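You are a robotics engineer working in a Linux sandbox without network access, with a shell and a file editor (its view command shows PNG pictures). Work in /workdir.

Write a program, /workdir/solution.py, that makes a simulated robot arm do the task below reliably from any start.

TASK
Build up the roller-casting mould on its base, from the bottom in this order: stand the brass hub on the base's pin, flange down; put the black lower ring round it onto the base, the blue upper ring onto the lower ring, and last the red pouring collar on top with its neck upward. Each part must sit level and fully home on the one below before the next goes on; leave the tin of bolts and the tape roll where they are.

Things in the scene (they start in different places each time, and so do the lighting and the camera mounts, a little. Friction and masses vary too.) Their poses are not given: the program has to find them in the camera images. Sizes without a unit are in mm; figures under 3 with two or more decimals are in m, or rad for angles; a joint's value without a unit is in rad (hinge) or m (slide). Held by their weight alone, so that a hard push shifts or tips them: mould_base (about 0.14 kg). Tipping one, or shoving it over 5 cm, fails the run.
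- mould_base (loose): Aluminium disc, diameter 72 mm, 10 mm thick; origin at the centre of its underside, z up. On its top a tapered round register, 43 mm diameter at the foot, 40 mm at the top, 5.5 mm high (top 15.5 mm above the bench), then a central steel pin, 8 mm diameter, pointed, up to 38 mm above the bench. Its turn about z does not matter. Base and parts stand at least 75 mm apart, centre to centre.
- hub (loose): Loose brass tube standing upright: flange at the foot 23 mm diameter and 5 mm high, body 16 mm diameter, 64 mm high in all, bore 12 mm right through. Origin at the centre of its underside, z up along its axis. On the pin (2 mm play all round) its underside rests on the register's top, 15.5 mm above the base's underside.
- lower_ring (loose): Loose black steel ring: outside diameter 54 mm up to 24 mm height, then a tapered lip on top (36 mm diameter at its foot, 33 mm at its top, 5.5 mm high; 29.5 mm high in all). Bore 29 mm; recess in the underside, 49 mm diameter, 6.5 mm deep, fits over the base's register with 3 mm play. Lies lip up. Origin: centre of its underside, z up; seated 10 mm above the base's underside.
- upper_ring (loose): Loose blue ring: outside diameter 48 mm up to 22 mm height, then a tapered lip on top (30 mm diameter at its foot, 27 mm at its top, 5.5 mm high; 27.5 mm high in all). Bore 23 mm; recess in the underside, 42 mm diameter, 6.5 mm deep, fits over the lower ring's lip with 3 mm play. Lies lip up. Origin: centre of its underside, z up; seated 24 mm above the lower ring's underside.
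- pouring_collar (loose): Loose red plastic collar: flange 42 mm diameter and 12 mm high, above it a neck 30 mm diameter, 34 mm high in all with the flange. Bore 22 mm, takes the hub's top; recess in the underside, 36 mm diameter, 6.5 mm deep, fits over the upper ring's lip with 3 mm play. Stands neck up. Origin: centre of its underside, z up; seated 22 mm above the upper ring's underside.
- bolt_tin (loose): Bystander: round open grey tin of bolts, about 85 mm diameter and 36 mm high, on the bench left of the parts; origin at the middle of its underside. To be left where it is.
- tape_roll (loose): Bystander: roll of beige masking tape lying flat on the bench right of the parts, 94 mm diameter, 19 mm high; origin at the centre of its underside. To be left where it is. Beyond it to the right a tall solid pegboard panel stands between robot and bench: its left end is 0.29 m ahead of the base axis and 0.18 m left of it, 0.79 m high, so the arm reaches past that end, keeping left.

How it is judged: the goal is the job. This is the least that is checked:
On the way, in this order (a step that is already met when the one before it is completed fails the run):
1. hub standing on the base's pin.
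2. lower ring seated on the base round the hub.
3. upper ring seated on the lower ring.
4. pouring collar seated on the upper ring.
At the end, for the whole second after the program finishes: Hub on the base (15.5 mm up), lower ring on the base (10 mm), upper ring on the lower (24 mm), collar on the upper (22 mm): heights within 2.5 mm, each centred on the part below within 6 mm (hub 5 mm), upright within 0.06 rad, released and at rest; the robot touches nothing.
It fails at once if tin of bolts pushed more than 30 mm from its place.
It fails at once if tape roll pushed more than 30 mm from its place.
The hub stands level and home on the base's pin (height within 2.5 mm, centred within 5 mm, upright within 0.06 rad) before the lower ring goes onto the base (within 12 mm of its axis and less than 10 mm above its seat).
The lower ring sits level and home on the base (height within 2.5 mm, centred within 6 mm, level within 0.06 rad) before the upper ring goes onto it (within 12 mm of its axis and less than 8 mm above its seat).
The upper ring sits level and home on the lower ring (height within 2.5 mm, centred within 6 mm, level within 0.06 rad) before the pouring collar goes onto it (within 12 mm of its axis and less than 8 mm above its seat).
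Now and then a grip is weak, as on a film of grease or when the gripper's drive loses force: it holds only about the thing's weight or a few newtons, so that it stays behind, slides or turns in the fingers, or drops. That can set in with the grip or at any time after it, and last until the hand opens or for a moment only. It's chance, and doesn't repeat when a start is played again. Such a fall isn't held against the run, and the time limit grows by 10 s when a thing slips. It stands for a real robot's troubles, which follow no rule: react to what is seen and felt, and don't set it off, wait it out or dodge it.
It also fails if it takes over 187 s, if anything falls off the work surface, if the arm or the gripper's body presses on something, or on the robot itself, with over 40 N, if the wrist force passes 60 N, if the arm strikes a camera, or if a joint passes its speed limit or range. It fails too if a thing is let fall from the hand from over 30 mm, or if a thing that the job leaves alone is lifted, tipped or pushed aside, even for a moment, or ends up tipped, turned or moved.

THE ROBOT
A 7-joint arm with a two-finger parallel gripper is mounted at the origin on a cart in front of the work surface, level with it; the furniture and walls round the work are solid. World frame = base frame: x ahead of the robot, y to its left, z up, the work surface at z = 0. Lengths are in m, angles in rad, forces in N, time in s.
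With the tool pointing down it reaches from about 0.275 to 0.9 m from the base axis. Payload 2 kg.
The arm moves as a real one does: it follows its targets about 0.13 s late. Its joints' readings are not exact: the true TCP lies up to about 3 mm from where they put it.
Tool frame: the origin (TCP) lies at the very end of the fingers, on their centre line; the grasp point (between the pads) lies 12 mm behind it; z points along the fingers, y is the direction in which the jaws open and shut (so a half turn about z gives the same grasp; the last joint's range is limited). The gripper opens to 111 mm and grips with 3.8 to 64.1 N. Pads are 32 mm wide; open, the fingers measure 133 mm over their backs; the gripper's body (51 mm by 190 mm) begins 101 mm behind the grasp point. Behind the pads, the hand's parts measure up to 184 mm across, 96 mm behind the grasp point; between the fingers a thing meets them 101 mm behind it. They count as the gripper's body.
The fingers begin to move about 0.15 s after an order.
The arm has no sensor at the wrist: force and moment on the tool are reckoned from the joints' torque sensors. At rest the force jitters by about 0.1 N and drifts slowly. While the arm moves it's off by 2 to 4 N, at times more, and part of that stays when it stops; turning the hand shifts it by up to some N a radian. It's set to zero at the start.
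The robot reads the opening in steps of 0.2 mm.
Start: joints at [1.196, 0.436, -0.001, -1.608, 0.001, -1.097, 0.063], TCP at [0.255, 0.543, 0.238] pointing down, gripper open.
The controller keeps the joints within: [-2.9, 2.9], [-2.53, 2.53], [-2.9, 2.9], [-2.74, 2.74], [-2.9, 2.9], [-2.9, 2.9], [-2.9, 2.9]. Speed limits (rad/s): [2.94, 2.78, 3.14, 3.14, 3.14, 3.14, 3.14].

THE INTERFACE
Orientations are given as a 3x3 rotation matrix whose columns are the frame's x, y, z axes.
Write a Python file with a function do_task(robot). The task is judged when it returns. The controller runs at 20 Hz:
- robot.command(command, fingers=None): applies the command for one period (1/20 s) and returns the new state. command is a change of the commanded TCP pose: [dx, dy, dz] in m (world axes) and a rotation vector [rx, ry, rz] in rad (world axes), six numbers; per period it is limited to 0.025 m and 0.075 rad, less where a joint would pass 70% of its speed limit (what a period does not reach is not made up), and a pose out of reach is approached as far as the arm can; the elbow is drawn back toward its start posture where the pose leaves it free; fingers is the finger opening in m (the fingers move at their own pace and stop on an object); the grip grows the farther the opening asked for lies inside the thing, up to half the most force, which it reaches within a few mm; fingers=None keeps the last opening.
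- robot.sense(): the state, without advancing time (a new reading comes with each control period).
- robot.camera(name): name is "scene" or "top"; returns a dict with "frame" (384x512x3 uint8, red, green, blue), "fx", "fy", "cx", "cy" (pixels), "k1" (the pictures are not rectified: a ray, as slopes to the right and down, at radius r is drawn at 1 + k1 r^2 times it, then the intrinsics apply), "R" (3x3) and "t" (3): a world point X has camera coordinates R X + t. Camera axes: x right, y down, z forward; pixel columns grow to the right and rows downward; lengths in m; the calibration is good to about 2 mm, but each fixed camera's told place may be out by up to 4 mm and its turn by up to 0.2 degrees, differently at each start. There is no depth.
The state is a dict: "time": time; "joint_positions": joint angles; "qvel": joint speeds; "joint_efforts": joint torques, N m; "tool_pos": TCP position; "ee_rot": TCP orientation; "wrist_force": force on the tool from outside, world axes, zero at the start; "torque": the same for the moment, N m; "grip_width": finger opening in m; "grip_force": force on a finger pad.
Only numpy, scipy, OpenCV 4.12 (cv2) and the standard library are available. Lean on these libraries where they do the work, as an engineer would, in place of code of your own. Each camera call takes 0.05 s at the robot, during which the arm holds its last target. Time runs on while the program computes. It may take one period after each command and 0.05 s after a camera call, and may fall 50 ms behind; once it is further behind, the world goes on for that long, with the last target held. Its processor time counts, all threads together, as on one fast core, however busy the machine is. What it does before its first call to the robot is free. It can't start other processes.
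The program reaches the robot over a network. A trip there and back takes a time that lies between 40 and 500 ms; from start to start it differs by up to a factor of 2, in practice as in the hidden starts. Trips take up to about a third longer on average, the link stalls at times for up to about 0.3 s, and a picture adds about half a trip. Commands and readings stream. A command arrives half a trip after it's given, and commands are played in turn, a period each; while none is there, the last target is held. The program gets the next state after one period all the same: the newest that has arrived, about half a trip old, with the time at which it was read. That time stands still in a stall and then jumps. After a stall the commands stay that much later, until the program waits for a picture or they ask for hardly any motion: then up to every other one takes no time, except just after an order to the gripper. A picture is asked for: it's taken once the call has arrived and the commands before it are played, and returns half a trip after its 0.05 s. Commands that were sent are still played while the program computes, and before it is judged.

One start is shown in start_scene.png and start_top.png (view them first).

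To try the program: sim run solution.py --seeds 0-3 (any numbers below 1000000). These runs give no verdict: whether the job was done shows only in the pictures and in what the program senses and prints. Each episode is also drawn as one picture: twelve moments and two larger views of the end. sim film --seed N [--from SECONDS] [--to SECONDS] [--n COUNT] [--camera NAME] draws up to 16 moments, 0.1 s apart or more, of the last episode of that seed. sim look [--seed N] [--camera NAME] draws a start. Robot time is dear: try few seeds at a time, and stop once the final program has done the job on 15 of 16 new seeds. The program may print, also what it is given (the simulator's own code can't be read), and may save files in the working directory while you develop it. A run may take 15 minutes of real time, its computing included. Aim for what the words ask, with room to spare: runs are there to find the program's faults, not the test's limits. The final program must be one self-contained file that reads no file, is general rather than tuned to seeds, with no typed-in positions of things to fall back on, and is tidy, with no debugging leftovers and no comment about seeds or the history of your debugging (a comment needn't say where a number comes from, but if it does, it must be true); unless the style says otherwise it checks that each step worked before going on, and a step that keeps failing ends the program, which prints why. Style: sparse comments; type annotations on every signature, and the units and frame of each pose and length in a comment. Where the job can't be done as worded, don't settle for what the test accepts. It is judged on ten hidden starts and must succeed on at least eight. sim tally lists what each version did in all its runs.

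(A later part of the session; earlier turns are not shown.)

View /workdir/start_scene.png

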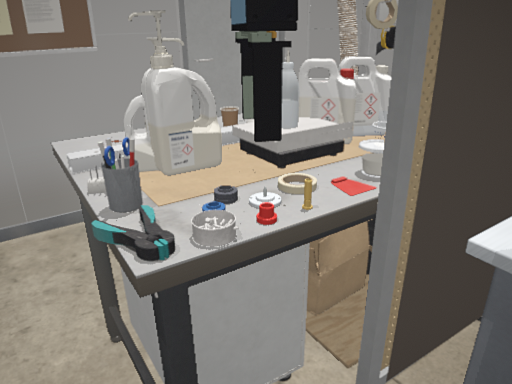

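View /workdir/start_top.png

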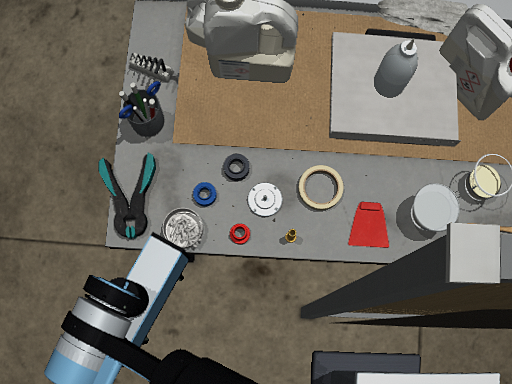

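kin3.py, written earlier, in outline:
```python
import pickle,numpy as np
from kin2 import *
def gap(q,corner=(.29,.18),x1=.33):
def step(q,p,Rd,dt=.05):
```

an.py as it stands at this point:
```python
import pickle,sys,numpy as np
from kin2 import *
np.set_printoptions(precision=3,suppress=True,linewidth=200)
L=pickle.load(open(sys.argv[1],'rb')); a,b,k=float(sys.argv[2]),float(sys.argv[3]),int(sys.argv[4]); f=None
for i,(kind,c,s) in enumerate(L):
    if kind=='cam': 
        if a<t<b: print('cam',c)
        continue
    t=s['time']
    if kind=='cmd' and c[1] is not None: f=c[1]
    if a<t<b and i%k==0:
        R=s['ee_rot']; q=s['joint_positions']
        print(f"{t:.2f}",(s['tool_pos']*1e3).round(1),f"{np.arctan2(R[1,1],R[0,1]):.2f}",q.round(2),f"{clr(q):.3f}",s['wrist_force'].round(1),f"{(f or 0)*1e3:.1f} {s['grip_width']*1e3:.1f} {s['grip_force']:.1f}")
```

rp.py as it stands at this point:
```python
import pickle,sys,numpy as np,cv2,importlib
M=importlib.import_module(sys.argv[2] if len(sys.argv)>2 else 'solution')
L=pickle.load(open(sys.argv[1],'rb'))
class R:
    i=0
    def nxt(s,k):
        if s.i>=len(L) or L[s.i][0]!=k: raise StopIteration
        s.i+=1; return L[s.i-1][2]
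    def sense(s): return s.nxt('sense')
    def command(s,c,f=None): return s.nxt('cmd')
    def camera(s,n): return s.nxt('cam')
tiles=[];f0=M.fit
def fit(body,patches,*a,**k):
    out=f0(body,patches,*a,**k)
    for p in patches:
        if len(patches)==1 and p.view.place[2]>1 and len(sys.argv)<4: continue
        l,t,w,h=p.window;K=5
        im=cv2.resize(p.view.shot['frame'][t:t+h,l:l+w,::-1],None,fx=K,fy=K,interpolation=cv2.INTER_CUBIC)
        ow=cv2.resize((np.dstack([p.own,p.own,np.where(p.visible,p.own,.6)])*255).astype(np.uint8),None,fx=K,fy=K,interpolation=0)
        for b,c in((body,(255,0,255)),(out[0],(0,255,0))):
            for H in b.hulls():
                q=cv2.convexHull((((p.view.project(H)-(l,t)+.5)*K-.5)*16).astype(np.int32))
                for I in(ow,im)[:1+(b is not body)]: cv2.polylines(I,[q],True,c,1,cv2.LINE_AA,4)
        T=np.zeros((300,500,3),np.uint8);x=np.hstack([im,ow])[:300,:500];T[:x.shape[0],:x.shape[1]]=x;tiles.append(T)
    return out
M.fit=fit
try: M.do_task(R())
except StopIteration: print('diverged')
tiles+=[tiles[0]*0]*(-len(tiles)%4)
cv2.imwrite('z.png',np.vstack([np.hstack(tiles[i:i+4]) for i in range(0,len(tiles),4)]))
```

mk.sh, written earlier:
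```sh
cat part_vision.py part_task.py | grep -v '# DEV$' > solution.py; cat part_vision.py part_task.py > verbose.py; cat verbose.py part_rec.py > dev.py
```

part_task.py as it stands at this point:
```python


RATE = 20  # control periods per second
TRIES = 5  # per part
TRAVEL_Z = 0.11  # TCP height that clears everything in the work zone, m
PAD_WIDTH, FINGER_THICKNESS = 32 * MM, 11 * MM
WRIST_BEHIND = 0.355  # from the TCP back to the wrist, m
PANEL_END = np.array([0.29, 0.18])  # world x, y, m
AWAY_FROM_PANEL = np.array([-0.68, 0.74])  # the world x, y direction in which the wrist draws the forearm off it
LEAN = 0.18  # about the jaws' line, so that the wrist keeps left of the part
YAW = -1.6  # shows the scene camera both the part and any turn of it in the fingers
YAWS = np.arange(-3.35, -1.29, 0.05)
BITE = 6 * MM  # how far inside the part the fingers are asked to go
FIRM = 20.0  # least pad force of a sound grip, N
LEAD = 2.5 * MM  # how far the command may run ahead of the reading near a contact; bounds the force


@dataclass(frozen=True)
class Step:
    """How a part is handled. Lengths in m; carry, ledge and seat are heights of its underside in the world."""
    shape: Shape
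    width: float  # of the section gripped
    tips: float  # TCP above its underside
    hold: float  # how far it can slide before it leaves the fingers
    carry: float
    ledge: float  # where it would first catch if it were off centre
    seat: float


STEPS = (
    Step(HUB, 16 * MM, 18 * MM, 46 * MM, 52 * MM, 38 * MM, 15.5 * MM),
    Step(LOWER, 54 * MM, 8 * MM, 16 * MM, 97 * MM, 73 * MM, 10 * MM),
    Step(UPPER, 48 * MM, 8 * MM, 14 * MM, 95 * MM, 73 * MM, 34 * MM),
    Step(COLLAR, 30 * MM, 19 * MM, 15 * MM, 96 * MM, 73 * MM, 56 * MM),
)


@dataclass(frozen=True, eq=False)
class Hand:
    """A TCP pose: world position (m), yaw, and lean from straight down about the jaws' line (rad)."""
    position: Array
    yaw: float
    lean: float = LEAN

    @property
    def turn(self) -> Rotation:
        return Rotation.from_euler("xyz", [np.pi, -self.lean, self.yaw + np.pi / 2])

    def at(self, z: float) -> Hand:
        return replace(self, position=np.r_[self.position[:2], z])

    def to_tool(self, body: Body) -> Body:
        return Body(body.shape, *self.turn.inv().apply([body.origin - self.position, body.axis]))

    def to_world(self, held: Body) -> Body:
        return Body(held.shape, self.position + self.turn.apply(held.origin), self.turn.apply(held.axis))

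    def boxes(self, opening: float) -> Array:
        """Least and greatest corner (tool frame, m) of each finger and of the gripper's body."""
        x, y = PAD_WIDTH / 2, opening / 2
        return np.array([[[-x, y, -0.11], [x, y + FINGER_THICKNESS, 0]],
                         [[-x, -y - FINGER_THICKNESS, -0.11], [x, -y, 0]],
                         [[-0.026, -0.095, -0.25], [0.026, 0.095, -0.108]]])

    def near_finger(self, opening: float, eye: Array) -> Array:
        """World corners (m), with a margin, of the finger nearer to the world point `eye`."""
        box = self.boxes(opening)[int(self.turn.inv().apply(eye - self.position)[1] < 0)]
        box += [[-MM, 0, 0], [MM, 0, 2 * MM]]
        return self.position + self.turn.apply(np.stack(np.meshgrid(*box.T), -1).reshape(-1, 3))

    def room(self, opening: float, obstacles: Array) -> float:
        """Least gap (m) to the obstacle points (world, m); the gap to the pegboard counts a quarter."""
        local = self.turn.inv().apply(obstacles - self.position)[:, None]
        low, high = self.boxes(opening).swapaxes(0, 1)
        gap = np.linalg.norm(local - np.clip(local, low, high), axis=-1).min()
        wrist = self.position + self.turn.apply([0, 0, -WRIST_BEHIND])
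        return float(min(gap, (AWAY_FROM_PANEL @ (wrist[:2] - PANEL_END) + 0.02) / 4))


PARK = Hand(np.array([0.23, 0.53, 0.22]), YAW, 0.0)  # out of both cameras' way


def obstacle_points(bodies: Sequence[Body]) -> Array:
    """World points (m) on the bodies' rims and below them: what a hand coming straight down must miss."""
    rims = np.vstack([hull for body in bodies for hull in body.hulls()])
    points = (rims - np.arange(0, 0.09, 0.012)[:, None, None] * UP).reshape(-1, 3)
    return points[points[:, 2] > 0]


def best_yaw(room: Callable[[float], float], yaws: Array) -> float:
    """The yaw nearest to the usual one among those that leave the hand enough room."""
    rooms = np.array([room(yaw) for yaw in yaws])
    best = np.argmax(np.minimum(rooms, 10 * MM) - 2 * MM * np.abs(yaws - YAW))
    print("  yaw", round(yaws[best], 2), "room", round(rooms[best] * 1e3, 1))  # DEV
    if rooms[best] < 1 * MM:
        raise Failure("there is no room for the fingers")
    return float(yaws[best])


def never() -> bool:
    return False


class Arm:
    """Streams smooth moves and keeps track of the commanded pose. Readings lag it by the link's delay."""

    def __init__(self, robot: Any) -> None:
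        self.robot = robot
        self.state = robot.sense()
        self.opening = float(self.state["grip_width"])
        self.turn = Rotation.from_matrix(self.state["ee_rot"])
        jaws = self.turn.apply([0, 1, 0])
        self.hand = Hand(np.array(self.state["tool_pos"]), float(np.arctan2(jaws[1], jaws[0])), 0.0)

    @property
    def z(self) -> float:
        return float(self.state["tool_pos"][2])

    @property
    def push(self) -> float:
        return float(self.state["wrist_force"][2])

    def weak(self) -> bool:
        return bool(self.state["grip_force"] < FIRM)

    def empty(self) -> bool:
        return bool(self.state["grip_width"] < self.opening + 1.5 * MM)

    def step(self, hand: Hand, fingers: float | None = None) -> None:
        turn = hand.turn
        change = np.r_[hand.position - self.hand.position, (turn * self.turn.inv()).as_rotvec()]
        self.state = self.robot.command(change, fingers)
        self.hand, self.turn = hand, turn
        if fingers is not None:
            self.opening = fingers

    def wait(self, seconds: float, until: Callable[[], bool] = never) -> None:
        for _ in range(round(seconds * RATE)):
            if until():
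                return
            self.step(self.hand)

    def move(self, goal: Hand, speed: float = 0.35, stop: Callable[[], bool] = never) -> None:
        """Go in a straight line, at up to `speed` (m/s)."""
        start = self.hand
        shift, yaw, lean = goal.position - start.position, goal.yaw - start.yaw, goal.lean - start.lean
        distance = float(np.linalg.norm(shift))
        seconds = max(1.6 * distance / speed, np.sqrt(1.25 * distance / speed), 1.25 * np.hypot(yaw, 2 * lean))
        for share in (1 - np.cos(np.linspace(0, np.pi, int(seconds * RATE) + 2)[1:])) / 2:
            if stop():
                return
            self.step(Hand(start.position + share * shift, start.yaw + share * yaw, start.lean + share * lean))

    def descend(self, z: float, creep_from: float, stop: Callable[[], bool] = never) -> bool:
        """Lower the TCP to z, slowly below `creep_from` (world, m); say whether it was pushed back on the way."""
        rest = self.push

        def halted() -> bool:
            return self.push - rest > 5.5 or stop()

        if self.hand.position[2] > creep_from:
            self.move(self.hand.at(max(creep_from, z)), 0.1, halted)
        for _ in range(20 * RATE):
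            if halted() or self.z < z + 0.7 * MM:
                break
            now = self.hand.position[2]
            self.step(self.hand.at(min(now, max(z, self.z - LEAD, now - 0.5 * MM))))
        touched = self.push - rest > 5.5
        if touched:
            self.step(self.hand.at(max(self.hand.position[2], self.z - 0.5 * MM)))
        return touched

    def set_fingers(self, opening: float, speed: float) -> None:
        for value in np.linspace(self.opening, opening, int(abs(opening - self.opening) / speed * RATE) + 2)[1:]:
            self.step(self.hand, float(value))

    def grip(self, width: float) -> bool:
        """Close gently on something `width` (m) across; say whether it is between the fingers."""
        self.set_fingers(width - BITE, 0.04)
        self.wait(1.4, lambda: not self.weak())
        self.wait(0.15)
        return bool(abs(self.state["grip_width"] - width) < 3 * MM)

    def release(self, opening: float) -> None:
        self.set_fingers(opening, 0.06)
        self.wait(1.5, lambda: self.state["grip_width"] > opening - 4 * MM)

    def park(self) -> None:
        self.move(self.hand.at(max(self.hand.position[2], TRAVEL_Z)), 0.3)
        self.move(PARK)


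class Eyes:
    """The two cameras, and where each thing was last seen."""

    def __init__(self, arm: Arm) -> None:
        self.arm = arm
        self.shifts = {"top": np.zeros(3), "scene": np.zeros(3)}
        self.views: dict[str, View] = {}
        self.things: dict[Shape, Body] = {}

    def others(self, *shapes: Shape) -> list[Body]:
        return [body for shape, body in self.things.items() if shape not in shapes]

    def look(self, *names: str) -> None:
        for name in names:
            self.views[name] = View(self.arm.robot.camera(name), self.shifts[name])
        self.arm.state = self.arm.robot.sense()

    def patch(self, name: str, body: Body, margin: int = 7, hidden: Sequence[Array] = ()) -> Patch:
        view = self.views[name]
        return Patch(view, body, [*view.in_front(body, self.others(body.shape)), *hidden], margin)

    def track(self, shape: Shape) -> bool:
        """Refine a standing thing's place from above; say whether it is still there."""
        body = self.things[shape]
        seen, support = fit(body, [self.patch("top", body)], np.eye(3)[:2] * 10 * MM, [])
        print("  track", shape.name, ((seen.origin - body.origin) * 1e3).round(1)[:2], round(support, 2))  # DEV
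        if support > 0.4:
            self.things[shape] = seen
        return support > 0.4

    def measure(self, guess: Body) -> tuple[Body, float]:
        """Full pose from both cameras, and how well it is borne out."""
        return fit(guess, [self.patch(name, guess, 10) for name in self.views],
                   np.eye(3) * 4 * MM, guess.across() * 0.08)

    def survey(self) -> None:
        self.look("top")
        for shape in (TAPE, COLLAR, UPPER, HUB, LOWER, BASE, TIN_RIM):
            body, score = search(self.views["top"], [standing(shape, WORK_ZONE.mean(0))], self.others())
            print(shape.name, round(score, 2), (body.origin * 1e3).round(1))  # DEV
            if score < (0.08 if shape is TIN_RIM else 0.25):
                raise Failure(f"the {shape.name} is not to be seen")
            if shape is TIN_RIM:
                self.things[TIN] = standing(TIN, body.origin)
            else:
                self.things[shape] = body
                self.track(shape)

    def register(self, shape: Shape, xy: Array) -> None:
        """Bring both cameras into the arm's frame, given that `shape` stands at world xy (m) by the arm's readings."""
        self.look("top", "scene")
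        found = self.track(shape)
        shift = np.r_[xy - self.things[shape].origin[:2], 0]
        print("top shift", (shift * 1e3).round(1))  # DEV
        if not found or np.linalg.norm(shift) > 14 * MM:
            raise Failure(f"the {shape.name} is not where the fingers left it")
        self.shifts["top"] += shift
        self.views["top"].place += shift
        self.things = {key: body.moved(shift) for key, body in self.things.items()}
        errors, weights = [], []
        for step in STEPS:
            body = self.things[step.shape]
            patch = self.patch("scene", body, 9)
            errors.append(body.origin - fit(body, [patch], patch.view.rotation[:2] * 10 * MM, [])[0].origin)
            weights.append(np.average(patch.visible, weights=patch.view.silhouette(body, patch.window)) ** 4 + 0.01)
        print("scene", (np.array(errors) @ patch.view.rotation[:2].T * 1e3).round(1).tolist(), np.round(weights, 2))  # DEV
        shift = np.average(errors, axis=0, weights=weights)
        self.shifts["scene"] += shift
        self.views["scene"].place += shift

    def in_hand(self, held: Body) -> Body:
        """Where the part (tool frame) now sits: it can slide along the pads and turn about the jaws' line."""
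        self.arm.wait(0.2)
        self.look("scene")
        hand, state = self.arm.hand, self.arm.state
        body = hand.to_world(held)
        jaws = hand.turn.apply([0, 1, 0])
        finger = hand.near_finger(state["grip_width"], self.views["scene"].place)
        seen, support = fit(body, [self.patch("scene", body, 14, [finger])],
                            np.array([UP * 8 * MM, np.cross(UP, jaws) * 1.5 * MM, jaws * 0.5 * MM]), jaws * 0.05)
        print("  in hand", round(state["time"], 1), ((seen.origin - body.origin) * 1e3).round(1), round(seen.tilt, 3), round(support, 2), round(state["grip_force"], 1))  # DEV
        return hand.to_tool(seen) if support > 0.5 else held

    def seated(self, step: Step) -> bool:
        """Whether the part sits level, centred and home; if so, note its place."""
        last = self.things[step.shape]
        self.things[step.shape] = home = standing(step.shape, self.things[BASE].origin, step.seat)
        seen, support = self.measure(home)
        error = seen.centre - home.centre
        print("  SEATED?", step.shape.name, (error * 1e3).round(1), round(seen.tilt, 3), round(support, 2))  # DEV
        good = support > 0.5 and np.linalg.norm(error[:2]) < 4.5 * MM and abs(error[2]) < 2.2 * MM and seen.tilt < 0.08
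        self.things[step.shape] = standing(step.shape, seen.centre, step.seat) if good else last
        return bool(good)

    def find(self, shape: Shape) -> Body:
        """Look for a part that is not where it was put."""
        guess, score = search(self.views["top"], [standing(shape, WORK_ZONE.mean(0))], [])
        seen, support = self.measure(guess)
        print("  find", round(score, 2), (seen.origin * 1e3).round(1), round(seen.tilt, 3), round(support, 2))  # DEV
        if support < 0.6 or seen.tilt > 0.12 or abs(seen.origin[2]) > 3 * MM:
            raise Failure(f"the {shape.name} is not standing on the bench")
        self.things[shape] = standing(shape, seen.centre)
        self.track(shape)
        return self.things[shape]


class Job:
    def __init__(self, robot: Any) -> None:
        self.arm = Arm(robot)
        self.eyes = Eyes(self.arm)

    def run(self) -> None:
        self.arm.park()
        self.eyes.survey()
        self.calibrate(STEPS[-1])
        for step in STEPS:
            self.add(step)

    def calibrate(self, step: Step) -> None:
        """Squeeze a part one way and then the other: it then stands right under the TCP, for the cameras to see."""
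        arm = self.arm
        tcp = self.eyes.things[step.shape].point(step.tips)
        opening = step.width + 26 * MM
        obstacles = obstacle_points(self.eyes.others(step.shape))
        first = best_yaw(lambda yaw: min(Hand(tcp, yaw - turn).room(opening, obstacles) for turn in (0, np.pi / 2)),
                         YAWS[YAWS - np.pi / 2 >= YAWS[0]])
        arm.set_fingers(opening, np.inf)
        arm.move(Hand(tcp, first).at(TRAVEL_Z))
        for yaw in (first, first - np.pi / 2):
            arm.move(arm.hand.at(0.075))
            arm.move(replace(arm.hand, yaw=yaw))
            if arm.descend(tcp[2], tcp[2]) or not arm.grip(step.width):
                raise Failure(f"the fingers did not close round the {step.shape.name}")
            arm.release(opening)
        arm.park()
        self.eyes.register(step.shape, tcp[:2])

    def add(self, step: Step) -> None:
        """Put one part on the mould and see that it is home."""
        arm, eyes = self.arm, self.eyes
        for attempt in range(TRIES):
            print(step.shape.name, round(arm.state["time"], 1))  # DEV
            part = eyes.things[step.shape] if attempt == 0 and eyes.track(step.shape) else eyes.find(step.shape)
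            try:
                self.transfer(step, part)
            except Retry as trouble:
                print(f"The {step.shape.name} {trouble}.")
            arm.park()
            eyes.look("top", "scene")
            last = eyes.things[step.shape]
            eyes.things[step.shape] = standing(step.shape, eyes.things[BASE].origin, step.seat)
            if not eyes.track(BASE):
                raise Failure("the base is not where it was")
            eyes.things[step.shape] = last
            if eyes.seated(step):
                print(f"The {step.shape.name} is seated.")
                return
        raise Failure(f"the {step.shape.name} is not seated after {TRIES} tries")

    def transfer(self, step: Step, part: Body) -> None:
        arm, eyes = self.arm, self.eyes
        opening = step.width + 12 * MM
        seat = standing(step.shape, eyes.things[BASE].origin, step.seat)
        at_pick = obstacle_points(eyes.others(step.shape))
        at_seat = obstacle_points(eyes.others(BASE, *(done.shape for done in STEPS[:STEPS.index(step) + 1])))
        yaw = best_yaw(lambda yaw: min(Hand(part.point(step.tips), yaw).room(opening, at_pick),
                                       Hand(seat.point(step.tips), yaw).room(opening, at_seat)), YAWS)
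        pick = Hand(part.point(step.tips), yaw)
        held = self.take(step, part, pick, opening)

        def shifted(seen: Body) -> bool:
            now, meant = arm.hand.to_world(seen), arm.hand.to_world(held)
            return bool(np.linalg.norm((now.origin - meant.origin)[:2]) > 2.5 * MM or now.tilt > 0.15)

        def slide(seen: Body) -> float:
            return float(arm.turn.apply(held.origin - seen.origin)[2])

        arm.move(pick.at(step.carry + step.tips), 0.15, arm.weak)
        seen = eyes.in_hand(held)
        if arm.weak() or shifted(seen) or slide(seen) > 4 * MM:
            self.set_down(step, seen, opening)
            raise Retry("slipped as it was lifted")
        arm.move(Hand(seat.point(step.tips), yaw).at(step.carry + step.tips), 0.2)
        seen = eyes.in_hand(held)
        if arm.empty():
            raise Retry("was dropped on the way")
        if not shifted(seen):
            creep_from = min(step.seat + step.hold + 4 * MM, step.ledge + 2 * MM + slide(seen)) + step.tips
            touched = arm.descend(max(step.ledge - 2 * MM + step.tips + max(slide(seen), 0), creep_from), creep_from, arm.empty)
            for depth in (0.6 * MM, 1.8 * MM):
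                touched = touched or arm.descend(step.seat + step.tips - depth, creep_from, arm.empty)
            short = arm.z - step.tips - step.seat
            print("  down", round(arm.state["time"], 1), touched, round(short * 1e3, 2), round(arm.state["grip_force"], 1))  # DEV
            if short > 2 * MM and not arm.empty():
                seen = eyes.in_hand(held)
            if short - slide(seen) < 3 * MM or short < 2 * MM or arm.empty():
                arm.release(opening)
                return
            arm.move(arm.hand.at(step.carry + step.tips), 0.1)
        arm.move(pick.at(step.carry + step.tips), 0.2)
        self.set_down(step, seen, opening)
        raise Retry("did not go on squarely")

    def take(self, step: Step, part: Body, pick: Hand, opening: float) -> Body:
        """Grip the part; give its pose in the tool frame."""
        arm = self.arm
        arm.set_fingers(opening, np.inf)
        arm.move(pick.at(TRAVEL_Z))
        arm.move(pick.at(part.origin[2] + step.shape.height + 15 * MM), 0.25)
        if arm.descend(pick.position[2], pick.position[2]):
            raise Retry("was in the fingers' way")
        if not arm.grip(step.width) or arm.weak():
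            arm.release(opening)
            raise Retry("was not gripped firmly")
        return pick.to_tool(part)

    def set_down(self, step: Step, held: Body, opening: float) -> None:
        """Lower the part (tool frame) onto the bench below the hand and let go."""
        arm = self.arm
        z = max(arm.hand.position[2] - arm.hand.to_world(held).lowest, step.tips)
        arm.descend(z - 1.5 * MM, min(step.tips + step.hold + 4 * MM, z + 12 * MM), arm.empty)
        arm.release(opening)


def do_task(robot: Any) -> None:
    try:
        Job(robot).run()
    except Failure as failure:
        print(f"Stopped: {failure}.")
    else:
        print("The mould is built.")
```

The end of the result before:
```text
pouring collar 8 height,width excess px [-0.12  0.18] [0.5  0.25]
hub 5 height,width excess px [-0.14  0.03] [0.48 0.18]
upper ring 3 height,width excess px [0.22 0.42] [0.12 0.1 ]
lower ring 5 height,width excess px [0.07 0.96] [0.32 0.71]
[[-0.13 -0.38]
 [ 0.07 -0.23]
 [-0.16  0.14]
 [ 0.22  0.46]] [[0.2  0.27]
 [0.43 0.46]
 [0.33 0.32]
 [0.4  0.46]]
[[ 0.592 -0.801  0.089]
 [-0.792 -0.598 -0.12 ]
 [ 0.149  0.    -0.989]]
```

```bash
cd /workdir; python3 - <<'E'
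s=open('part_task.py').read()
s=s.replace("""        touched = self.push - rest > 5.5
""","""        self.wait(0.15, halted)
        touched = self.push - rest > 5.5
""").replace("(0.6 * MM, 1.8 * MM)","(0.7 * MM, 1.6 * MM)")
open('part_task.py','w').write(s)
E
sh mk.sh; sim run dev.py --seeds 0-3
```

```text
seed 0: ran (107.92 s, 0.78 s of it while the program computed)
  peaks (forces smoothed over 0.04 s; joint_speed as a share of its limit): {'wrist_N': 8.09, 'joint_speed': 0.36}
  printed:
    tape roll 0.74 [546.8 250.    0. ]
      track tape roll [-0.5  0.3] 0.91
    pouring collar 0.88 [571.4 428.1  -0. ]
      track pouring collar [-0.3 -0.2] 1.0
    upper ring 0.89 [509.4 500.2  -0. ]
      track upper ring [-0.6  0.2] 1.0
    hub 0.73 [425.8 313.7   0. ]
      track hub [-2.1 -0.4] 0.99
    lower ring 0.82 [505.8 369.8   0. ]
      track lower ring [0.1 0.1] 0.99
    base 0.86 [431.9 421.2  -0. ]
      track base [0.3 0.6] 0.94
    tin of bolts 0.22 [415.7 518.9   0. ]
      yaw -1.6 room 14.2
      track pouring collar [ 5.  -2.1] 1.0
    top shift [-5.   2.1  0. ]
    scene [[-4.3, 0.4], [-5.1, -0.4], [-4.8, 0.8], [-4.8, 0.1]] [1.01 0.95 0.06 1.01]
    hub 19.9
      track hub [-0.  0.] 0.99
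      yaw -1.6 room 19.3
      in hand 26.8 [ 1.4  0.1 -0.3] 0.021 0.92 26.2
      in hand 28.8 [ 0.4 -0.  -0.9] 0.011 0.91 26.2
      down 38.8 False -1.39 26.2
      track base [-0.1 -0. ] 0.93
      SEATED? hub [1.2 0.8 0.5] 0.009 0.94
    The hub is seated.
    lower ring 43.0
      track lower ring [-0.  -0.1] 0.99
      yaw -1.6 room 10.1
      in hand 49.9 [-1.6 -0.2 -0.6] 0.019 0.81 32.0
      in hand 51.7 [1.3 0.2 2.5] 0.052 0.73 32.0
      down 61.9 False -1.42 32.0
      track base [0. 0.] 0.94
      SEATED? lower ring [0.6 0.4 0.3] 0.016 0.91
    The lower ring is seated.
    upper ring 66.0
      track upper ring [0. 0.] 1.0
      yaw -1.6 room 13.6
      in hand 72.4 [0.3 0.  0.7] 0.017 0.95 32.0
      in hand 74.2 [1.  0.1 0.6] 0.016 0.96 32.0
      down 82.2 True 0.21 32.1
      track base [0.1 0.2] 0.88
      SEATED? upper ring [-0.3  0.8  0.1] 0.044 0.98
    The upper ring is seated.
    pouring collar 86.1
      track pouring collar [-0. -0.] 1.0
      yaw -1.6 room 14.2
      in hand 93.2 [-0.8 -0.2 -0.8] 0.01 0.97 32.0
      in hand 95.3 [1.4 0.2 0.1] 0.005 0.96 32.0
      down 102.5 True 0.21 32.1
      track base [ 0. -0.] 0.88
      SEATED? pouring collar [0.5 0.9 0.2] 0.047 0.96
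    The pouring collar is seated.
    The mould is built.
    data/run_220175_1567.pkl
seed 1: ran (108.47 s, 0.86 s of it while the program computed)
  peaks (forces smoothed over 0.04 s; joint_speed as a share of its limit): {'wrist_N': 26.98, 'joint_speed': 0.35}
  printed:
    tape roll 0.71 [552.2 266.6   0. ]
      track tape roll [ 0.9 -0.9] 0.9
    pouring collar 0.85 [423. 423.  -0.]
      track pouring collar [-0.  -0.8] 1.0
    upper ring 0.89 [561.4 439.7  -0. ]
      track upper ring [-0.3 -0.6] 1.0
    hub 0.83 [494.9 373.    0. ]
      track hub [-0.8  0.8] 1.0
    lower ring 0.79 [501.1 498.2   0. ]
      track lower ring [ 1.2 -0.2] 0.98
    base 0.8 [418.2 322.5  -0. ]
      track base [-0.9  0.7] 0.89
    tin of bolts 0.2 [420.8 529.1   0. ]
      yaw -1.6 room 25.3
      track pouring collar [-0.6  3.7] 1.0
    top shift [ 0.6 -3.7  0. ]
    scene [[1.4, -1.6], [0.4, -0.3], [0.5, -1.2], [1.0, -0.7]] [0.51 0.03 0.46 1.01]
    hub 18.3
      track hub [0. 0.] 1.0
      yaw -1.6 room 16.5
      in hand 24.7 [0.6 0.  0.8] 0.011 0.93 32.0
      in hand 26.2 [ 2.1  0.1 -0.1] 0.032 0.8 32.0
      down 34.2 True 0.13 32.0
      track base [0.1 0. ] 0.86
      SEATED? hub [ 0.6  0.4 -0.6] 0.014 0.9
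    The hub is seated.
    lower ring 38.2
      track lower ring [ 0.1 -0.1] 0.98
      yaw -1.6 room 18.6
      in hand 44.7 [-1.9 -0.3  0.2] 0.027 0.97 32.0
      in hand 47.1 [-0.6 -0.3  3.9] 0.141 0.96 32.0
      down 55.1 True 0.12 32.1
      track base [ 0.1 -0.1] 0.81
      SEATED? lower ring [ 0.2  0.4 -1. ] 0.03 0.88
    The lower ring is seated.
    upper ring 59.0
      track upper ring [0. 0.] 1.0
      yaw -1.6 room 17.2
      in hand 65.7 [-1.5 -0.2 -0.4] 0.021 0.97 32.0
      in hand 68.0 [1.4 0.1 0.2] 0.042 0.96 32.0
      down 75.2 True 0.02 32.1
      track base [ 0.4 -0.5] 0.68
      SEATED? upper ring [-0.3  0.5 -0.7] 0.038 0.98
    The upper ring is seated.
    pouring collar 79.0
      track pouring collar [0. 0.] 1.0
      yaw -1.6 room 20.0
      in hand 84.2 [ 0.1 -0.  -0.1] 0.027 0.95 16.6
    The pouring collar slipped as it was lifted.
      track base [0. 0.] 0.69
      SEATED? pouring collar [-0.2 -0.2 -0.1] 0.132 0.0
    pouring collar 88.8
      find 0.84 [4.222e+02 4.219e+02 3.000e-01] 0.044 0.97
      track pouring collar [-0.2 -0. ] 1.0
      yaw -1.6 room 20.0
      in hand 94.8 [ 0.  -0.1 -1.6] 0.008 0.97 32.1
      in hand 96.5 [ 0.5  0.1 -2.6] 0.008 0.96 32.0
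      down 102.4 True 2.62 32.1
      in hand 103.2 [ 1.   0.1 -3.2] 0.019 0.97 32.1
      track base [-0.1  0. ] 0.7
      SEATED? pouring collar [ 0.9 -0.2 -1.1] 0.054 0.97
    The pouring collar is seated.
    The mould is built.
    data/run_220171_1569.pkl
seed 2: ran (118.82 s, 1.11 s of it while the program computed)
  peaks (forces smoothed over 0.04 s; joint_speed as a share of its limit): {'wrist_N': 16.89, 'joint_speed': 0.36}
  printed:
    tape roll 0.72 [535.9 268.4   0. ]
      track tape roll [ 1.  -0.5] 0.86
    pouring collar 0.85 [569.1 433.5  -0. ]
      track pouring collar [-0.5  0.9] 1.0
    upper ring 0.87 [431.1 420.   -0. ]
      track upper ring [0.6 0.6] 0.99
    hub 0.87 [506.6 372.1   0. ]
      track hub [0.9 0.2] 1.0
    lower ring 0.68 [421.6 314.    0. ]
      track lower ring [0.  0.2] 1.0
    base 0.78 [508.1 501.1  -0. ]
      track base [-1.3 -1. ] 0.85
    tin of bolts 0.23 [423.9 528.7   0. ]
      yaw -1.6 room 15.9
      track pouring collar [ 6.1 -0.7] 1.0
    top shift [-6.1  0.7  0. ]
    scene [[1.9, -3.9], [1.8, -3.8], [1.8, -3.2], [1.5, -3.2]] [0.92 1.01 1.01 1.01]
    hub 18.6
      track hub [0. 0.] 1.0
      yaw -1.6 room 15.9
      in hand 24.8 [ 0.6 -0.  -0.9] 0.019 0.93 32.0
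      in hand 26.7 [-1.  -0.4 -1.5] 0.019 0.96 32.0
      down 33.5 True 2.36 32.0
      in hand 34.2 [ 0.4 -0.  -3.1] 0.016 0.94 32.0
      track base [0.  0.4] 0.78
      SEATED? hub [ 1.  -0.3  0.2] 0.009 0.94
    The hub is seated.
    lower ring 37.9
      track lower ring [0. 0.] 1.0
      yaw -1.6 room 19.7
      in hand 44.1 [-0.5 -0.2  4. ] 0.155 0.98 32.0
    The lower ring slipped as it was lifted.
      track base [0.2 0.4] 0.83
      SEATED? lower ring [  2.4  -4.1 -22.1] 0.219 0.02
    lower ring 53.1
      find 0.62 [416.  315.6  -0.7] 0.065 0.97
      track lower ring [-0.1  0.1] 0.99
      yaw -1.6 room 19.6
      in hand 59.7 [-0.1 -0.2  1.8] 0.102 0.98 32.0
      in hand 62.1 [-1.9 -0.3 -0.1] 0.022 0.96 32.0
      down 69.2 True 0.98 32.1
      track base [0.4 2. ] 0.5
      SEATED? lower ring [ 0.6 -2.   0.5] 0.029 0.91
    The lower ring is seated.
    upper ring 72.9
      track upper ring [0. 0.] 0.99
      yaw -1.6 room 24.3
      in hand 77.8 [-0.6 -0.1 -0. ] 0.015 1.0 8.2
    The upper ring slipped as it was lifted.
      track base [0.9 0.7] 0.51
      SEATED? upper ring [-1.9 -1.1 -1.6] 0.219 0.01
    upper ring 82.4
      find 0.86 [4.249e+02 4.215e+02 2.000e-01] 0.052 0.97
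      track upper ring [ 0. -0.] 0.99
      yaw -1.6 room 23.9
      in hand 88.4 [-0.7 -0.2  0.2] 0.013 0.96 32.0
      in hand 90.1 [-1.5 -0.4 -0.2] 0.006 0.95 32.0
      down 96.2 True 0.78 32.1
      track base [0. 0.] 0.53
      SEATED? upper ring [ 0.8 -0.  -0.3] 0.065 0.98
    The upper ring is seated.
    pouring collar 99.9
      track pouring collar [0. 0.] 1.0
      yaw -1.6 room 15.9
      in hand 106.2 [-1.  -0.2  0.1] 0.02 0.96 32.0
      in hand 107.6 [-0.9 -0.2  0.8] 0.012 0.96 32.0
      down 113.7 True -0.14 32.1
      track base [0. 0.] 0.53
      SEATED? pouring collar [ 0.8 -0.2  0.2] 0.047 0.97
    The pouring collar is seated.
    The mould is built.
    data/run_220194_1568.pkl
seed 3: ran (116.29 s, 1.19 s of it while the program computed)
  peaks (forces smoothed over 0.04 s; joint_speed as a share of its limit): {'wrist_N': 20.61, 'joint_speed': 0.36}
  printed:
    tape roll 0.71 [553.1 254.    0. ]
      track tape roll [ 0.6 -0.6] 0.88
    pouring collar 0.89 [498.5 367.7  -0. ]
      track pouring collar [0.1 0.3] 1.0
    upper ring 0.9 [506.6 491.3  -0. ]
      track upper ring [ 0.4 -0.7] 1.0
    hub 0.87 [565.5 429.6   0. ]
      track hub [-1.   0.2] 0.98
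    lower ring 0.86 [423.2 414.4   0. ]
      track lower ring [0.7 0.1] 0.98
    base 0.86 [416.8 310.2  -0. ]
      track base [-0.2 -0.4] 0.91
    tin of bolts 0.18 [406.  532.7   0. ]
      yaw -1.6 room 15.5
      track pouring collar [ 2.1 -4.8] 1.0
    top shift [-2.1  4.8  0. ]
    scene [[1.4, 2.2], [1.0, 2.1], [1.4, 2.8], [1.3, 2.4]] [1.   1.01 0.14 0.58]
    hub 18.4
      track hub [0. 0.] 0.98
      yaw -1.6 room 16.9
      in hand 24.8 [0.2 0.1 0.6] 0.01 0.74 32.0
      in hand 27.0 [2.3 0.1 0.3] 0.035 0.87 32.0
      down 34.7 True 0.05 32.0
      track base [0. 0.] 0.91
      SEATED? hub [ 0.6  0.4 -0.2] 0.013 0.89
    The hub is seated.
    lower ring 38.8
      track lower ring [ 0. -0.] 0.98
      yaw -1.6 room 19.9
      in hand 45.0 [-0.5 -0.8 10.8] 0.424 0.97 32.0
    The lower ring slipped as it was lifted.
      track base [ 0.2 -0.1] 0.87
      SEATED? lower ring [ 2.5 -3.1  7.8] 0.158 0.01
    lower ring 54.0
      find 0.84 [ 4.213e+02  4.196e+02 -1.000e-01] 0.076 0.97
      track lower ring [-0.  -0.3] 0.99
      yaw -1.6 room 19.8
      in hand 60.2 [-0.2 -0.6 10.9] 0.43 0.97 32.0
    The lower ring slipped as it was lifted.
      track base [0. 0.] 0.86
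      SEATED? lower ring [ 1.6 -3.7  7.5] 0.158 0.01
    lower ring 69.2
      find 0.87 [ 4.217e+02  4.201e+02 -2.000e-01] 0.075 0.96
      track lower ring [ 0.1 -0.2] 0.98
      yaw -1.6 room 19.8
      in hand 75.7 [-0.1 -0.6 10.8] 0.419 0.97 32.0
    The lower ring slipped as it was lifted.
      track base [0. 0.] 0.86
      SEATED? lower ring [ 2.  -3.6  7.9] 0.163 0.01
    lower ring 84.8
      find 0.89 [ 4.221e+02  4.209e+02 -3.000e-01] 0.069 0.96
      track lower ring [-0.  -0.3] 0.99
      yaw -1.6 room 19.8
      in hand 91.1 [-0.6 -1.  11.6] 0.426 0.98 32.0
    The lower ring slipped as it was lifted.
      track base [-0.  0.] 0.86
      SEATED? lower ring [ 1.7 -2.3  7.4] 0.139 0.01
    lower ring 100.0
      find 0.87 [423.  421.4  -0.6] 0.065 0.96
      track lower ring [-0. -0.] 0.99
      yaw -1.6 room 19.8
      in hand 106.1 [-0.2 -0.9 11.4] 0.421 0.98 32.0
    The lower ring slipped as it was lifted.
      track base [0. 0.] 0.86
      SEATED? lower ring [ 2.5 -3.2  7.5] 0.157 0.01
    Stopped: the lower ring is not seated after 5 tries.
    data/run_220171_1570.pkl
seed 0 drawn, picture: /workdir/pics/film_17_0.png
seed 1 drawn, picture: /workdir/pics/film_17_1.png
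seed 2 drawn, picture: /workdir/pics/film_17_2.png
seed 3 drawn, picture: /workdir/pics/film_17_3.png
4 run
```

```bash
cd /workdir; cat > ev.py <<'E'
import pickle,sys,numpy as np
from kin3 import gap,V
for f in sys.argv[1:]:
    L=[(c,s) for k,c,s in pickle.load(open(f,'rb')) if k!='cam']
    g=[(gap(s['joint_positions']),gap(s['joint_positions'],V)) for c,s in L[::6]]
    print(f,'min gap panel/post',(np.min(g,0)*1e3).round(),'q7',round(max(abs(s['joint_positions'][6]) for c,s in L),2))
    on=False;cmd=1
    for c,s in L:
        prev=cmd
        if c is not None and c[1] is not None: cmd=c[1]
        if not on and s['grip_force']>3 and cmd<=prev and cmd<s['grip_width']: on=True;t0=s['time'];seq=[];last=-9
        if on:
            if abs(s['grip_force']-last)>3: last=s['grip_force'];seq.append(f"{s['time']-t0:.2f}s:{last:.0f}N/w{s['grip_width']*1e3:.1f}/z{s['tool_pos'][2]*1e3:.0f}")
            if cmd>prev:
                on=False
                if len(seq)>2 or (len(seq)==2 and last<30) or last<30: print(f'   t={t0:.1f} held {s["time"]-t0:.1f}',*seq)
E
python3 ev.py data/run_2201*.pkl; python3 an.py data/run_220175_1567.pkl 36.5 39.5 2;  python3 rp.py data/run_220194_1568.pkl solution >/dev/null
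```

View /workdir/z.png

```text
data/run_220171_1569.pkl min gap panel/post [43. 10.] q7 2.53
   t=83.2 held 1.8 0.00s:32N/w28.5/z19 0.17s:21N/w28.5/z19 0.22s:17N/w28.5/z20
   t=92.9 held 10.4 0.00s:32N/w28.5/z20 1.11s:6N/w28.8/z58 1.16s:32N/w28.5/z65
data/run_220171_1570.pkl min gap panel/post [40.  8.] q7 2.4
data/run_220175_1567.pkl min gap panel/post [49. 16.] q7 2.43
   t=24.8 held 14.1 0.00s:32N/w15.0/z18 0.32s:26N/w15.2/z18
   t=47.7 held 14.2 0.00s:32N/w54.1/z9 13.10s:8N/w52.7/z18 13.15s:32N/w52.4/z18
data/run_220194_1568.pkl min gap panel/post [38.  6.] q7 2.43
   t=23.2 held 11.0 0.00s:32N/w15.4/z18 0.76s:24N/w15.4/z19 0.80s:10N/w15.9/z21 0.83s:33N/w15.2/z23
   t=76.9 held 1.9 0.00s:32N/w46.8/z8 0.20s:11N/w46.8/z8
36.51 [427.3 424.4  38. ] -1.60 [ 1.05  0.68 -0.17 -1.87 -0.09 -0.5   1.03] 0.174 [ 3.  -3.6  0.8] 10.0 15.2 26.2
36.61 [427.4 424.5  37.8] -1.60 [ 1.05  0.68 -0.17 -1.87 -0.09 -0.5   1.03] 0.175 [ 2.8 -3.5  1. ] 10.0 15.2 26.2
36.76 [427.6 424.2  37.4] -1.60 [ 1.05  0.68 -0.17 -1.87 -0.09 -0.49  1.03] 0.175 [ 2.4 -3.7  0.8] 10.0 15.2 26.2
36.86 [427.6 424.2  36.9] -1.60 [ 1.05  0.68 -0.17 -1.87 -0.09 -0.49  1.03] 0.175 [ 3.2 -3.5  1.5] 10.0 15.2 26.2
36.97 [427.6 424.1  36.4] -1.60 [ 1.05  0.68 -0.17 -1.87 -0.09 -0.49  1.03] 0.175 [ 3.4 -3.3  1.3] 10.0 15.2 26.2
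37.07 [427.6 424.1  35.9] -1.60 [ 1.05  0.68 -0.17 -1.87 -0.09 -0.49  1.03] 0.175 [ 3.7 -3.5  0.4] 10.0 15.2 26.2
37.08 [427.6 424.1  35.9] -1.60 [ 1.05  0.68 -0.17 -1.87 -0.09 -0.49  1.03] 0.175 [ 3.6 -3.5  0.5] 10.0 15.2 26.2
37.17 [427.5 424.2  35.7] -1.60 [ 1.05  0.68 -0.17 -1.87 -0.09 -0.49  1.03] 0.175 [ 3.8 -3.9  1.1] 10.0 15.2 26.2
37.37 [427.5 424.3  35.1] -1.60 [ 1.05  0.69 -0.17 -1.87 -0.09 -0.49  1.03] 0.175 [ 4.1 -4.9  1.4] 10.0 15.2 26.2
37.41 [427.5 424.3  35. ] -1.60 [ 1.05  0.69 -0.17 -1.87 -0.09 -0.49  1.03] 0.175 [ 4.2 -4.5  1.5] 10.0 15.2 26.2
37.51 [427.5 424.3  34.4] -1.60 [ 1.05  0.69 -0.17 -1.87 -0.09 -0.49  1.03] 0.175 [ 4.3 -4.9  1.5] 10.0 15.2 26.2
37.65 [427.5 424.3  33.8] -1.60 [ 1.05  0.69 -0.17 -1.87 -0.09 -0.49  1.03] 0.175 [ 3.8 -5.2  4.4] 10.0 15.2 26.2
37.73 [427.6 424.3  33.8] -1.60 [ 1.05  0.69 -0.17 -1.87 -0.09 -0.49  1.03] 0.175 [ 3.3 -5.4  3.7] 10.0 15.2 26.2
37.84 [427.7 424.3  33.7] -1.60 [ 1.05  0.69 -0.17 -1.87 -0.09 -0.49  1.03] 0.176 [ 3.6 -5.5  4.6] 10.0 15.2 26.2
37.94 [427.7 424.3  33.4] -1.60 [ 1.05  0.69 -0.17 -1.87 -0.09 -0.49  1.03] 0.176 [ 3.3 -4.9  4.4] 10.0 15.2 26.2
38.02 [427.6 424.3  33.2] -1.60 [ 1.05  0.69 -0.17 -1.87 -0.09 -0.49  1.03] 0.176 [ 3.4 -4.9  4.3] 10.0 15.2 26.2
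38.12 [427.6 424.4  33.2] -1.60 [ 1.05  0.69 -0.17 -1.87 -0.09 -0.49  1.03] 0.176 [ 3.4 -5.   4.1] 10.0 15.2 26.2
38.25 [427.6 424.4  33.2] -1.60 [ 1.05  0.69 -0.17 -1.87 -0.09 -0.49  1.03] 0.176 [ 3.9 -5.1  3.7] 10.0 15.2 26.2
38.33 [427.6 424.4  33.2] -1.60 [ 1.05  0.69 -0.17 -1.87 -0.08 -0.49  1.03] 0.176 [ 4.2 -5.   3.6] 10.0 15.2 26.2
38.42 [427.6 424.4  33.2] -1.60 [ 1.05  0.69 -0.17 -1.87 -0.08 -0.49  1.03] 0.176 [ 4.3 -5.   3.7] 10.0 15.2 26.2
38.56 [427.5 424.4  33.2] -1.60 [ 1.05  0.69 -0.17 -1.87 -0.08 -0.49  1.03] 0.176 [ 4.3 -5.   3.7] 10.0 15.2 26.2
38.62 [427.5 424.4  33.1] -1.60 [ 1.05  0.69 -0.17 -1.87 -0.08 -0.49  1.03] 0.176 [ 3.4 -5.   4.1] 10.0 15.2 26.2
38.72 [427.5 424.4  32.6] -1.60 [ 1.05  0.69 -0.17 -1.87 -0.08 -0.49  1.03] 0.176 [ 4.  -4.1  4.2] 10.0 15.2 26.2
38.81 [427.4 424.4  32.1] -1.60 [ 1.05  0.69 -0.17 -1.87 -0.08 -0.48  1.03] 0.176 [ 4.1 -4.5  3.6] 10.0 15.2 26.2
38.89 [427.4 424.4  32. ] -1.60 [ 1.05  0.69 -0.17 -1.87 -0.08 -0.48  1.03] 0.176 [ 4.4 -4.7  3.4] 12.6 15.2 26.2
38.99 [427.4 424.4  32. ] -1.60 [ 1.05  0.69 -0.17 -1.87 -0.08 -0.48  1.03] 0.176 [ 4.2 -3.8  3. ] 17.7 15.2 26.2
39.17 [427.4 424.4  32.1] -1.60 [ 1.05  0.69 -0.17 -1.87 -0.08 -0.48  1.03] 0.176 [ 4.1 -3.7  2.3] 22.9 15.2 26.2
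39.27 [427.4 424.3  32.1] -1.60 [ 1.05  0.69 -0.17 -1.87 -0.08 -0.48  1.03] 0.176 [ 4.  -3.9  1.9] 28.0 15.2 26.2
39.36 [427.4 424.3  32.1] -1.60 [ 1.05  0.69 -0.17 -1.87 -0.08 -0.48  1.03] 0.176 [ 4.1 -3.4  2. ] 28.0 15.2 26.2
39.46 [427.4 424.2  32.1] -1.60 [ 1.05  0.69 -0.17 -1.87 -0.08 -0.48  1.03] 0.176 [ 4.3 -3.6  1.8] 28.0 15.2 26.2
```

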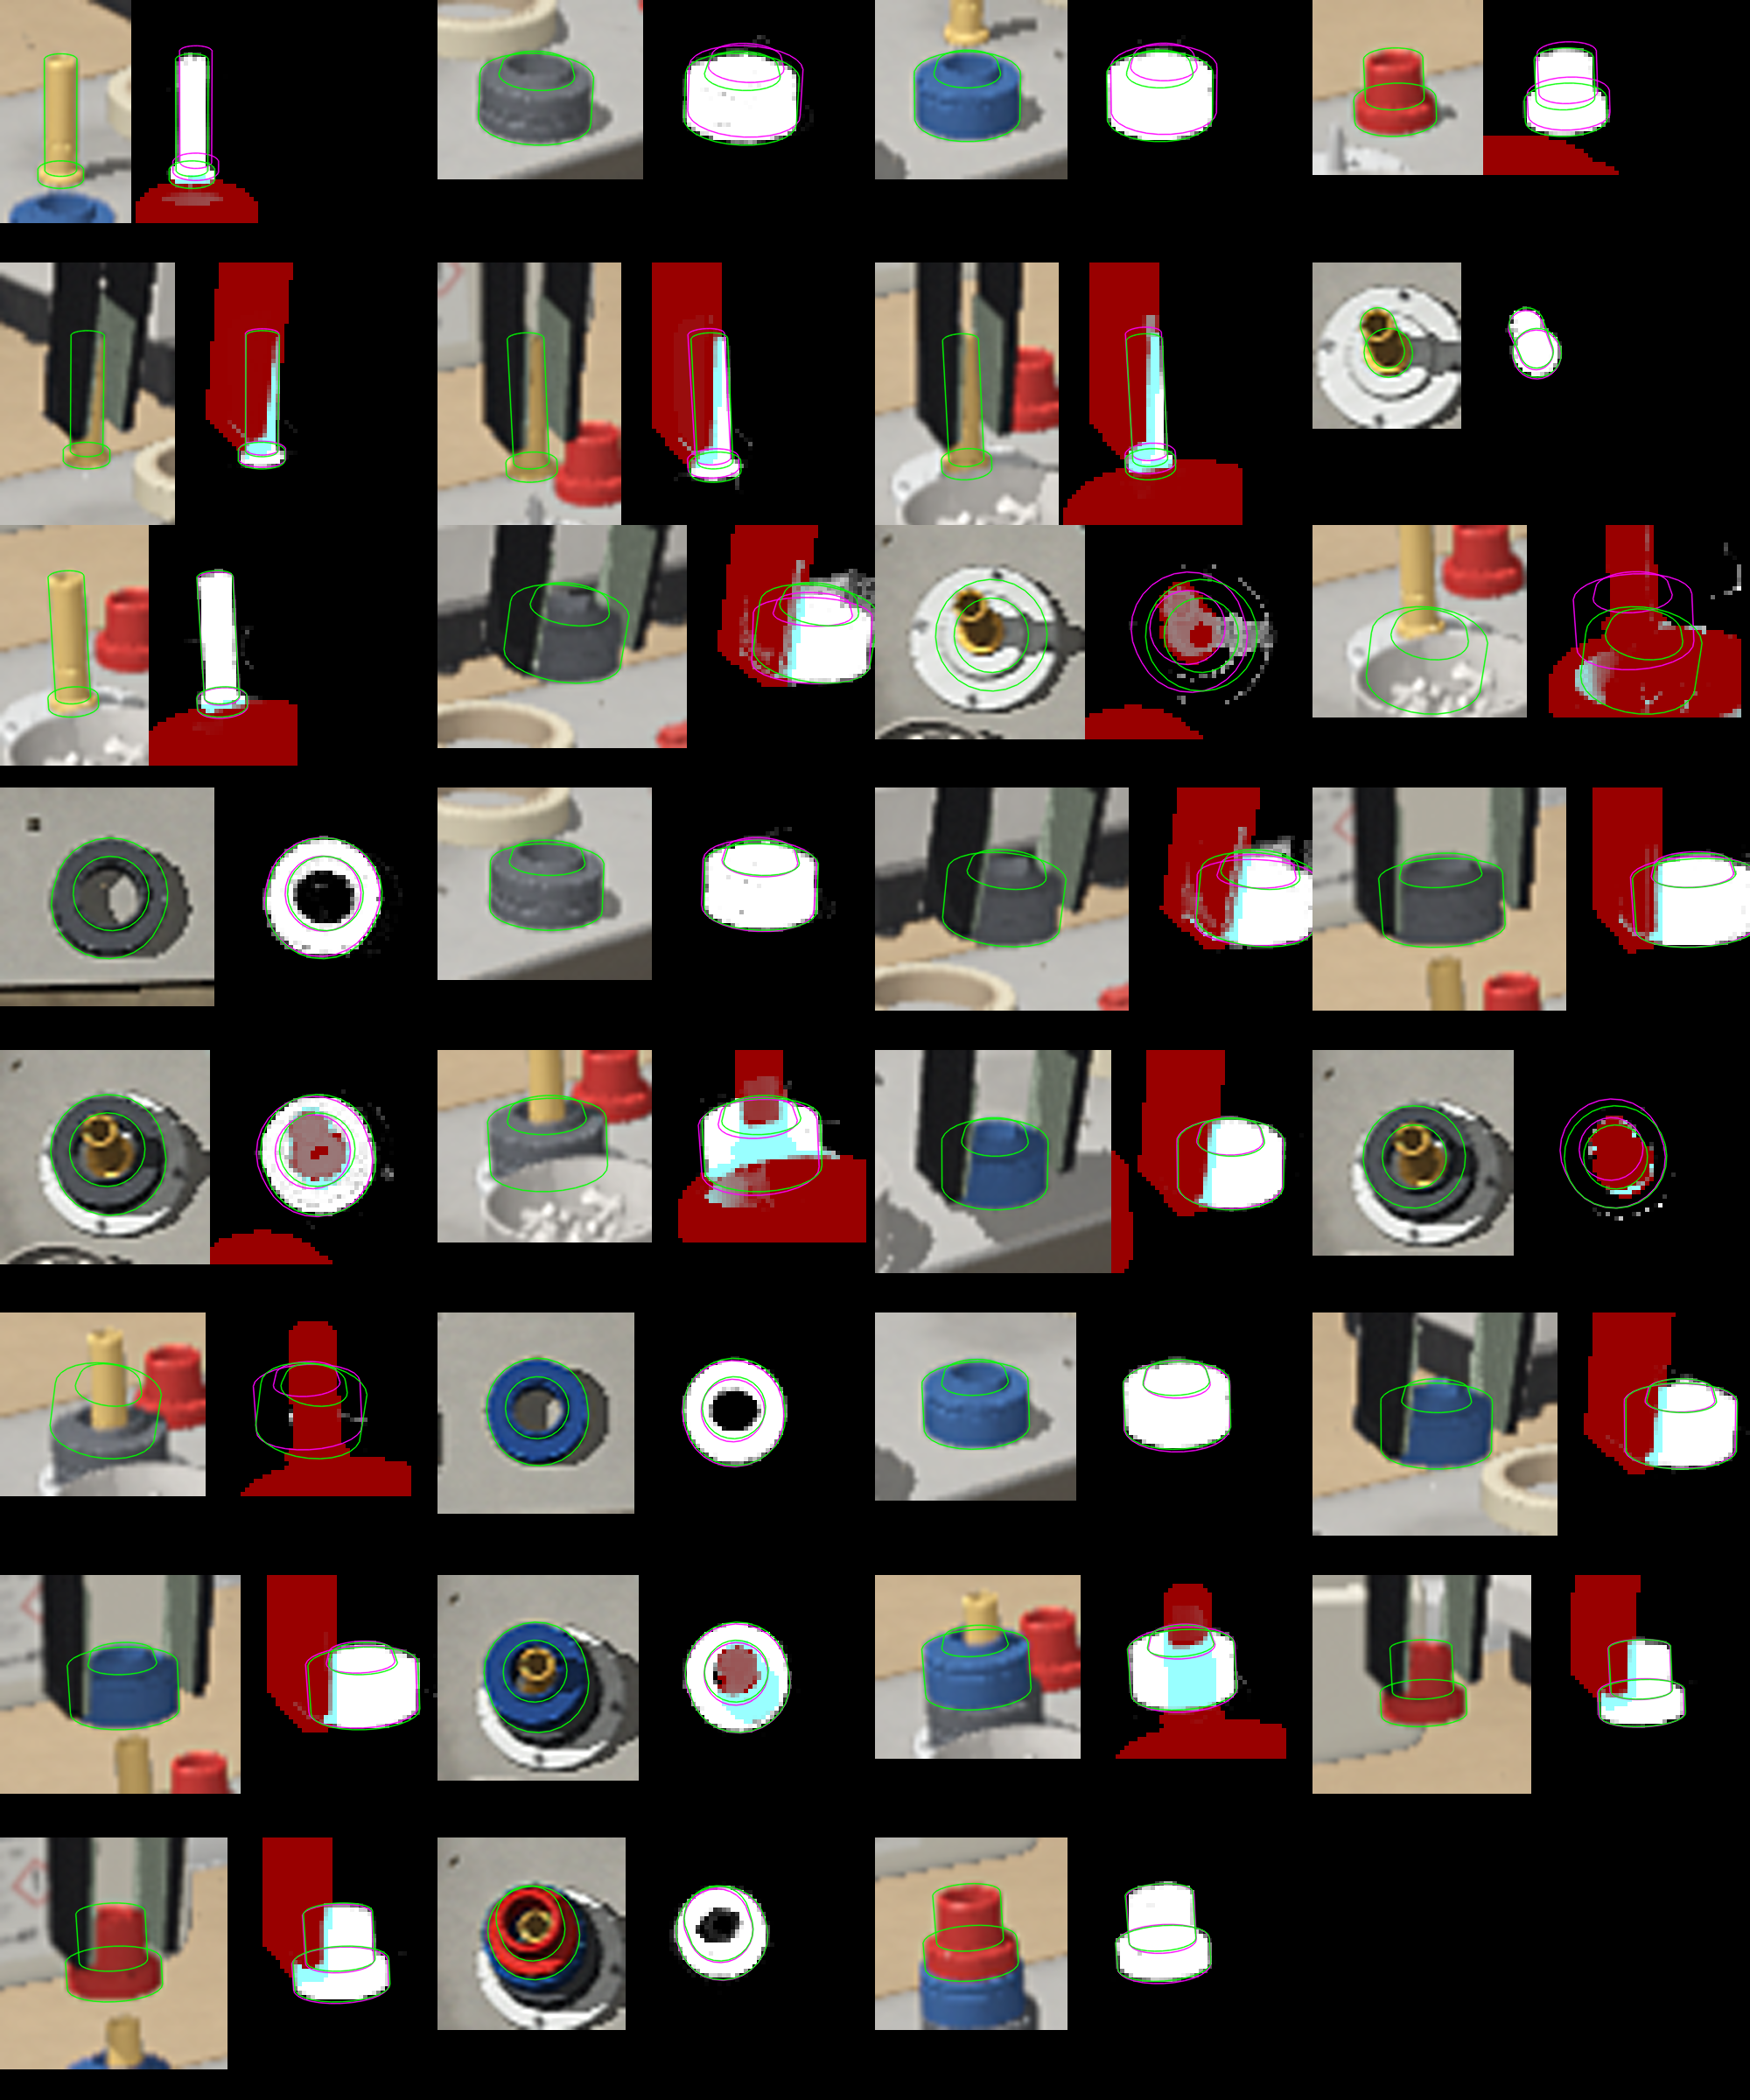

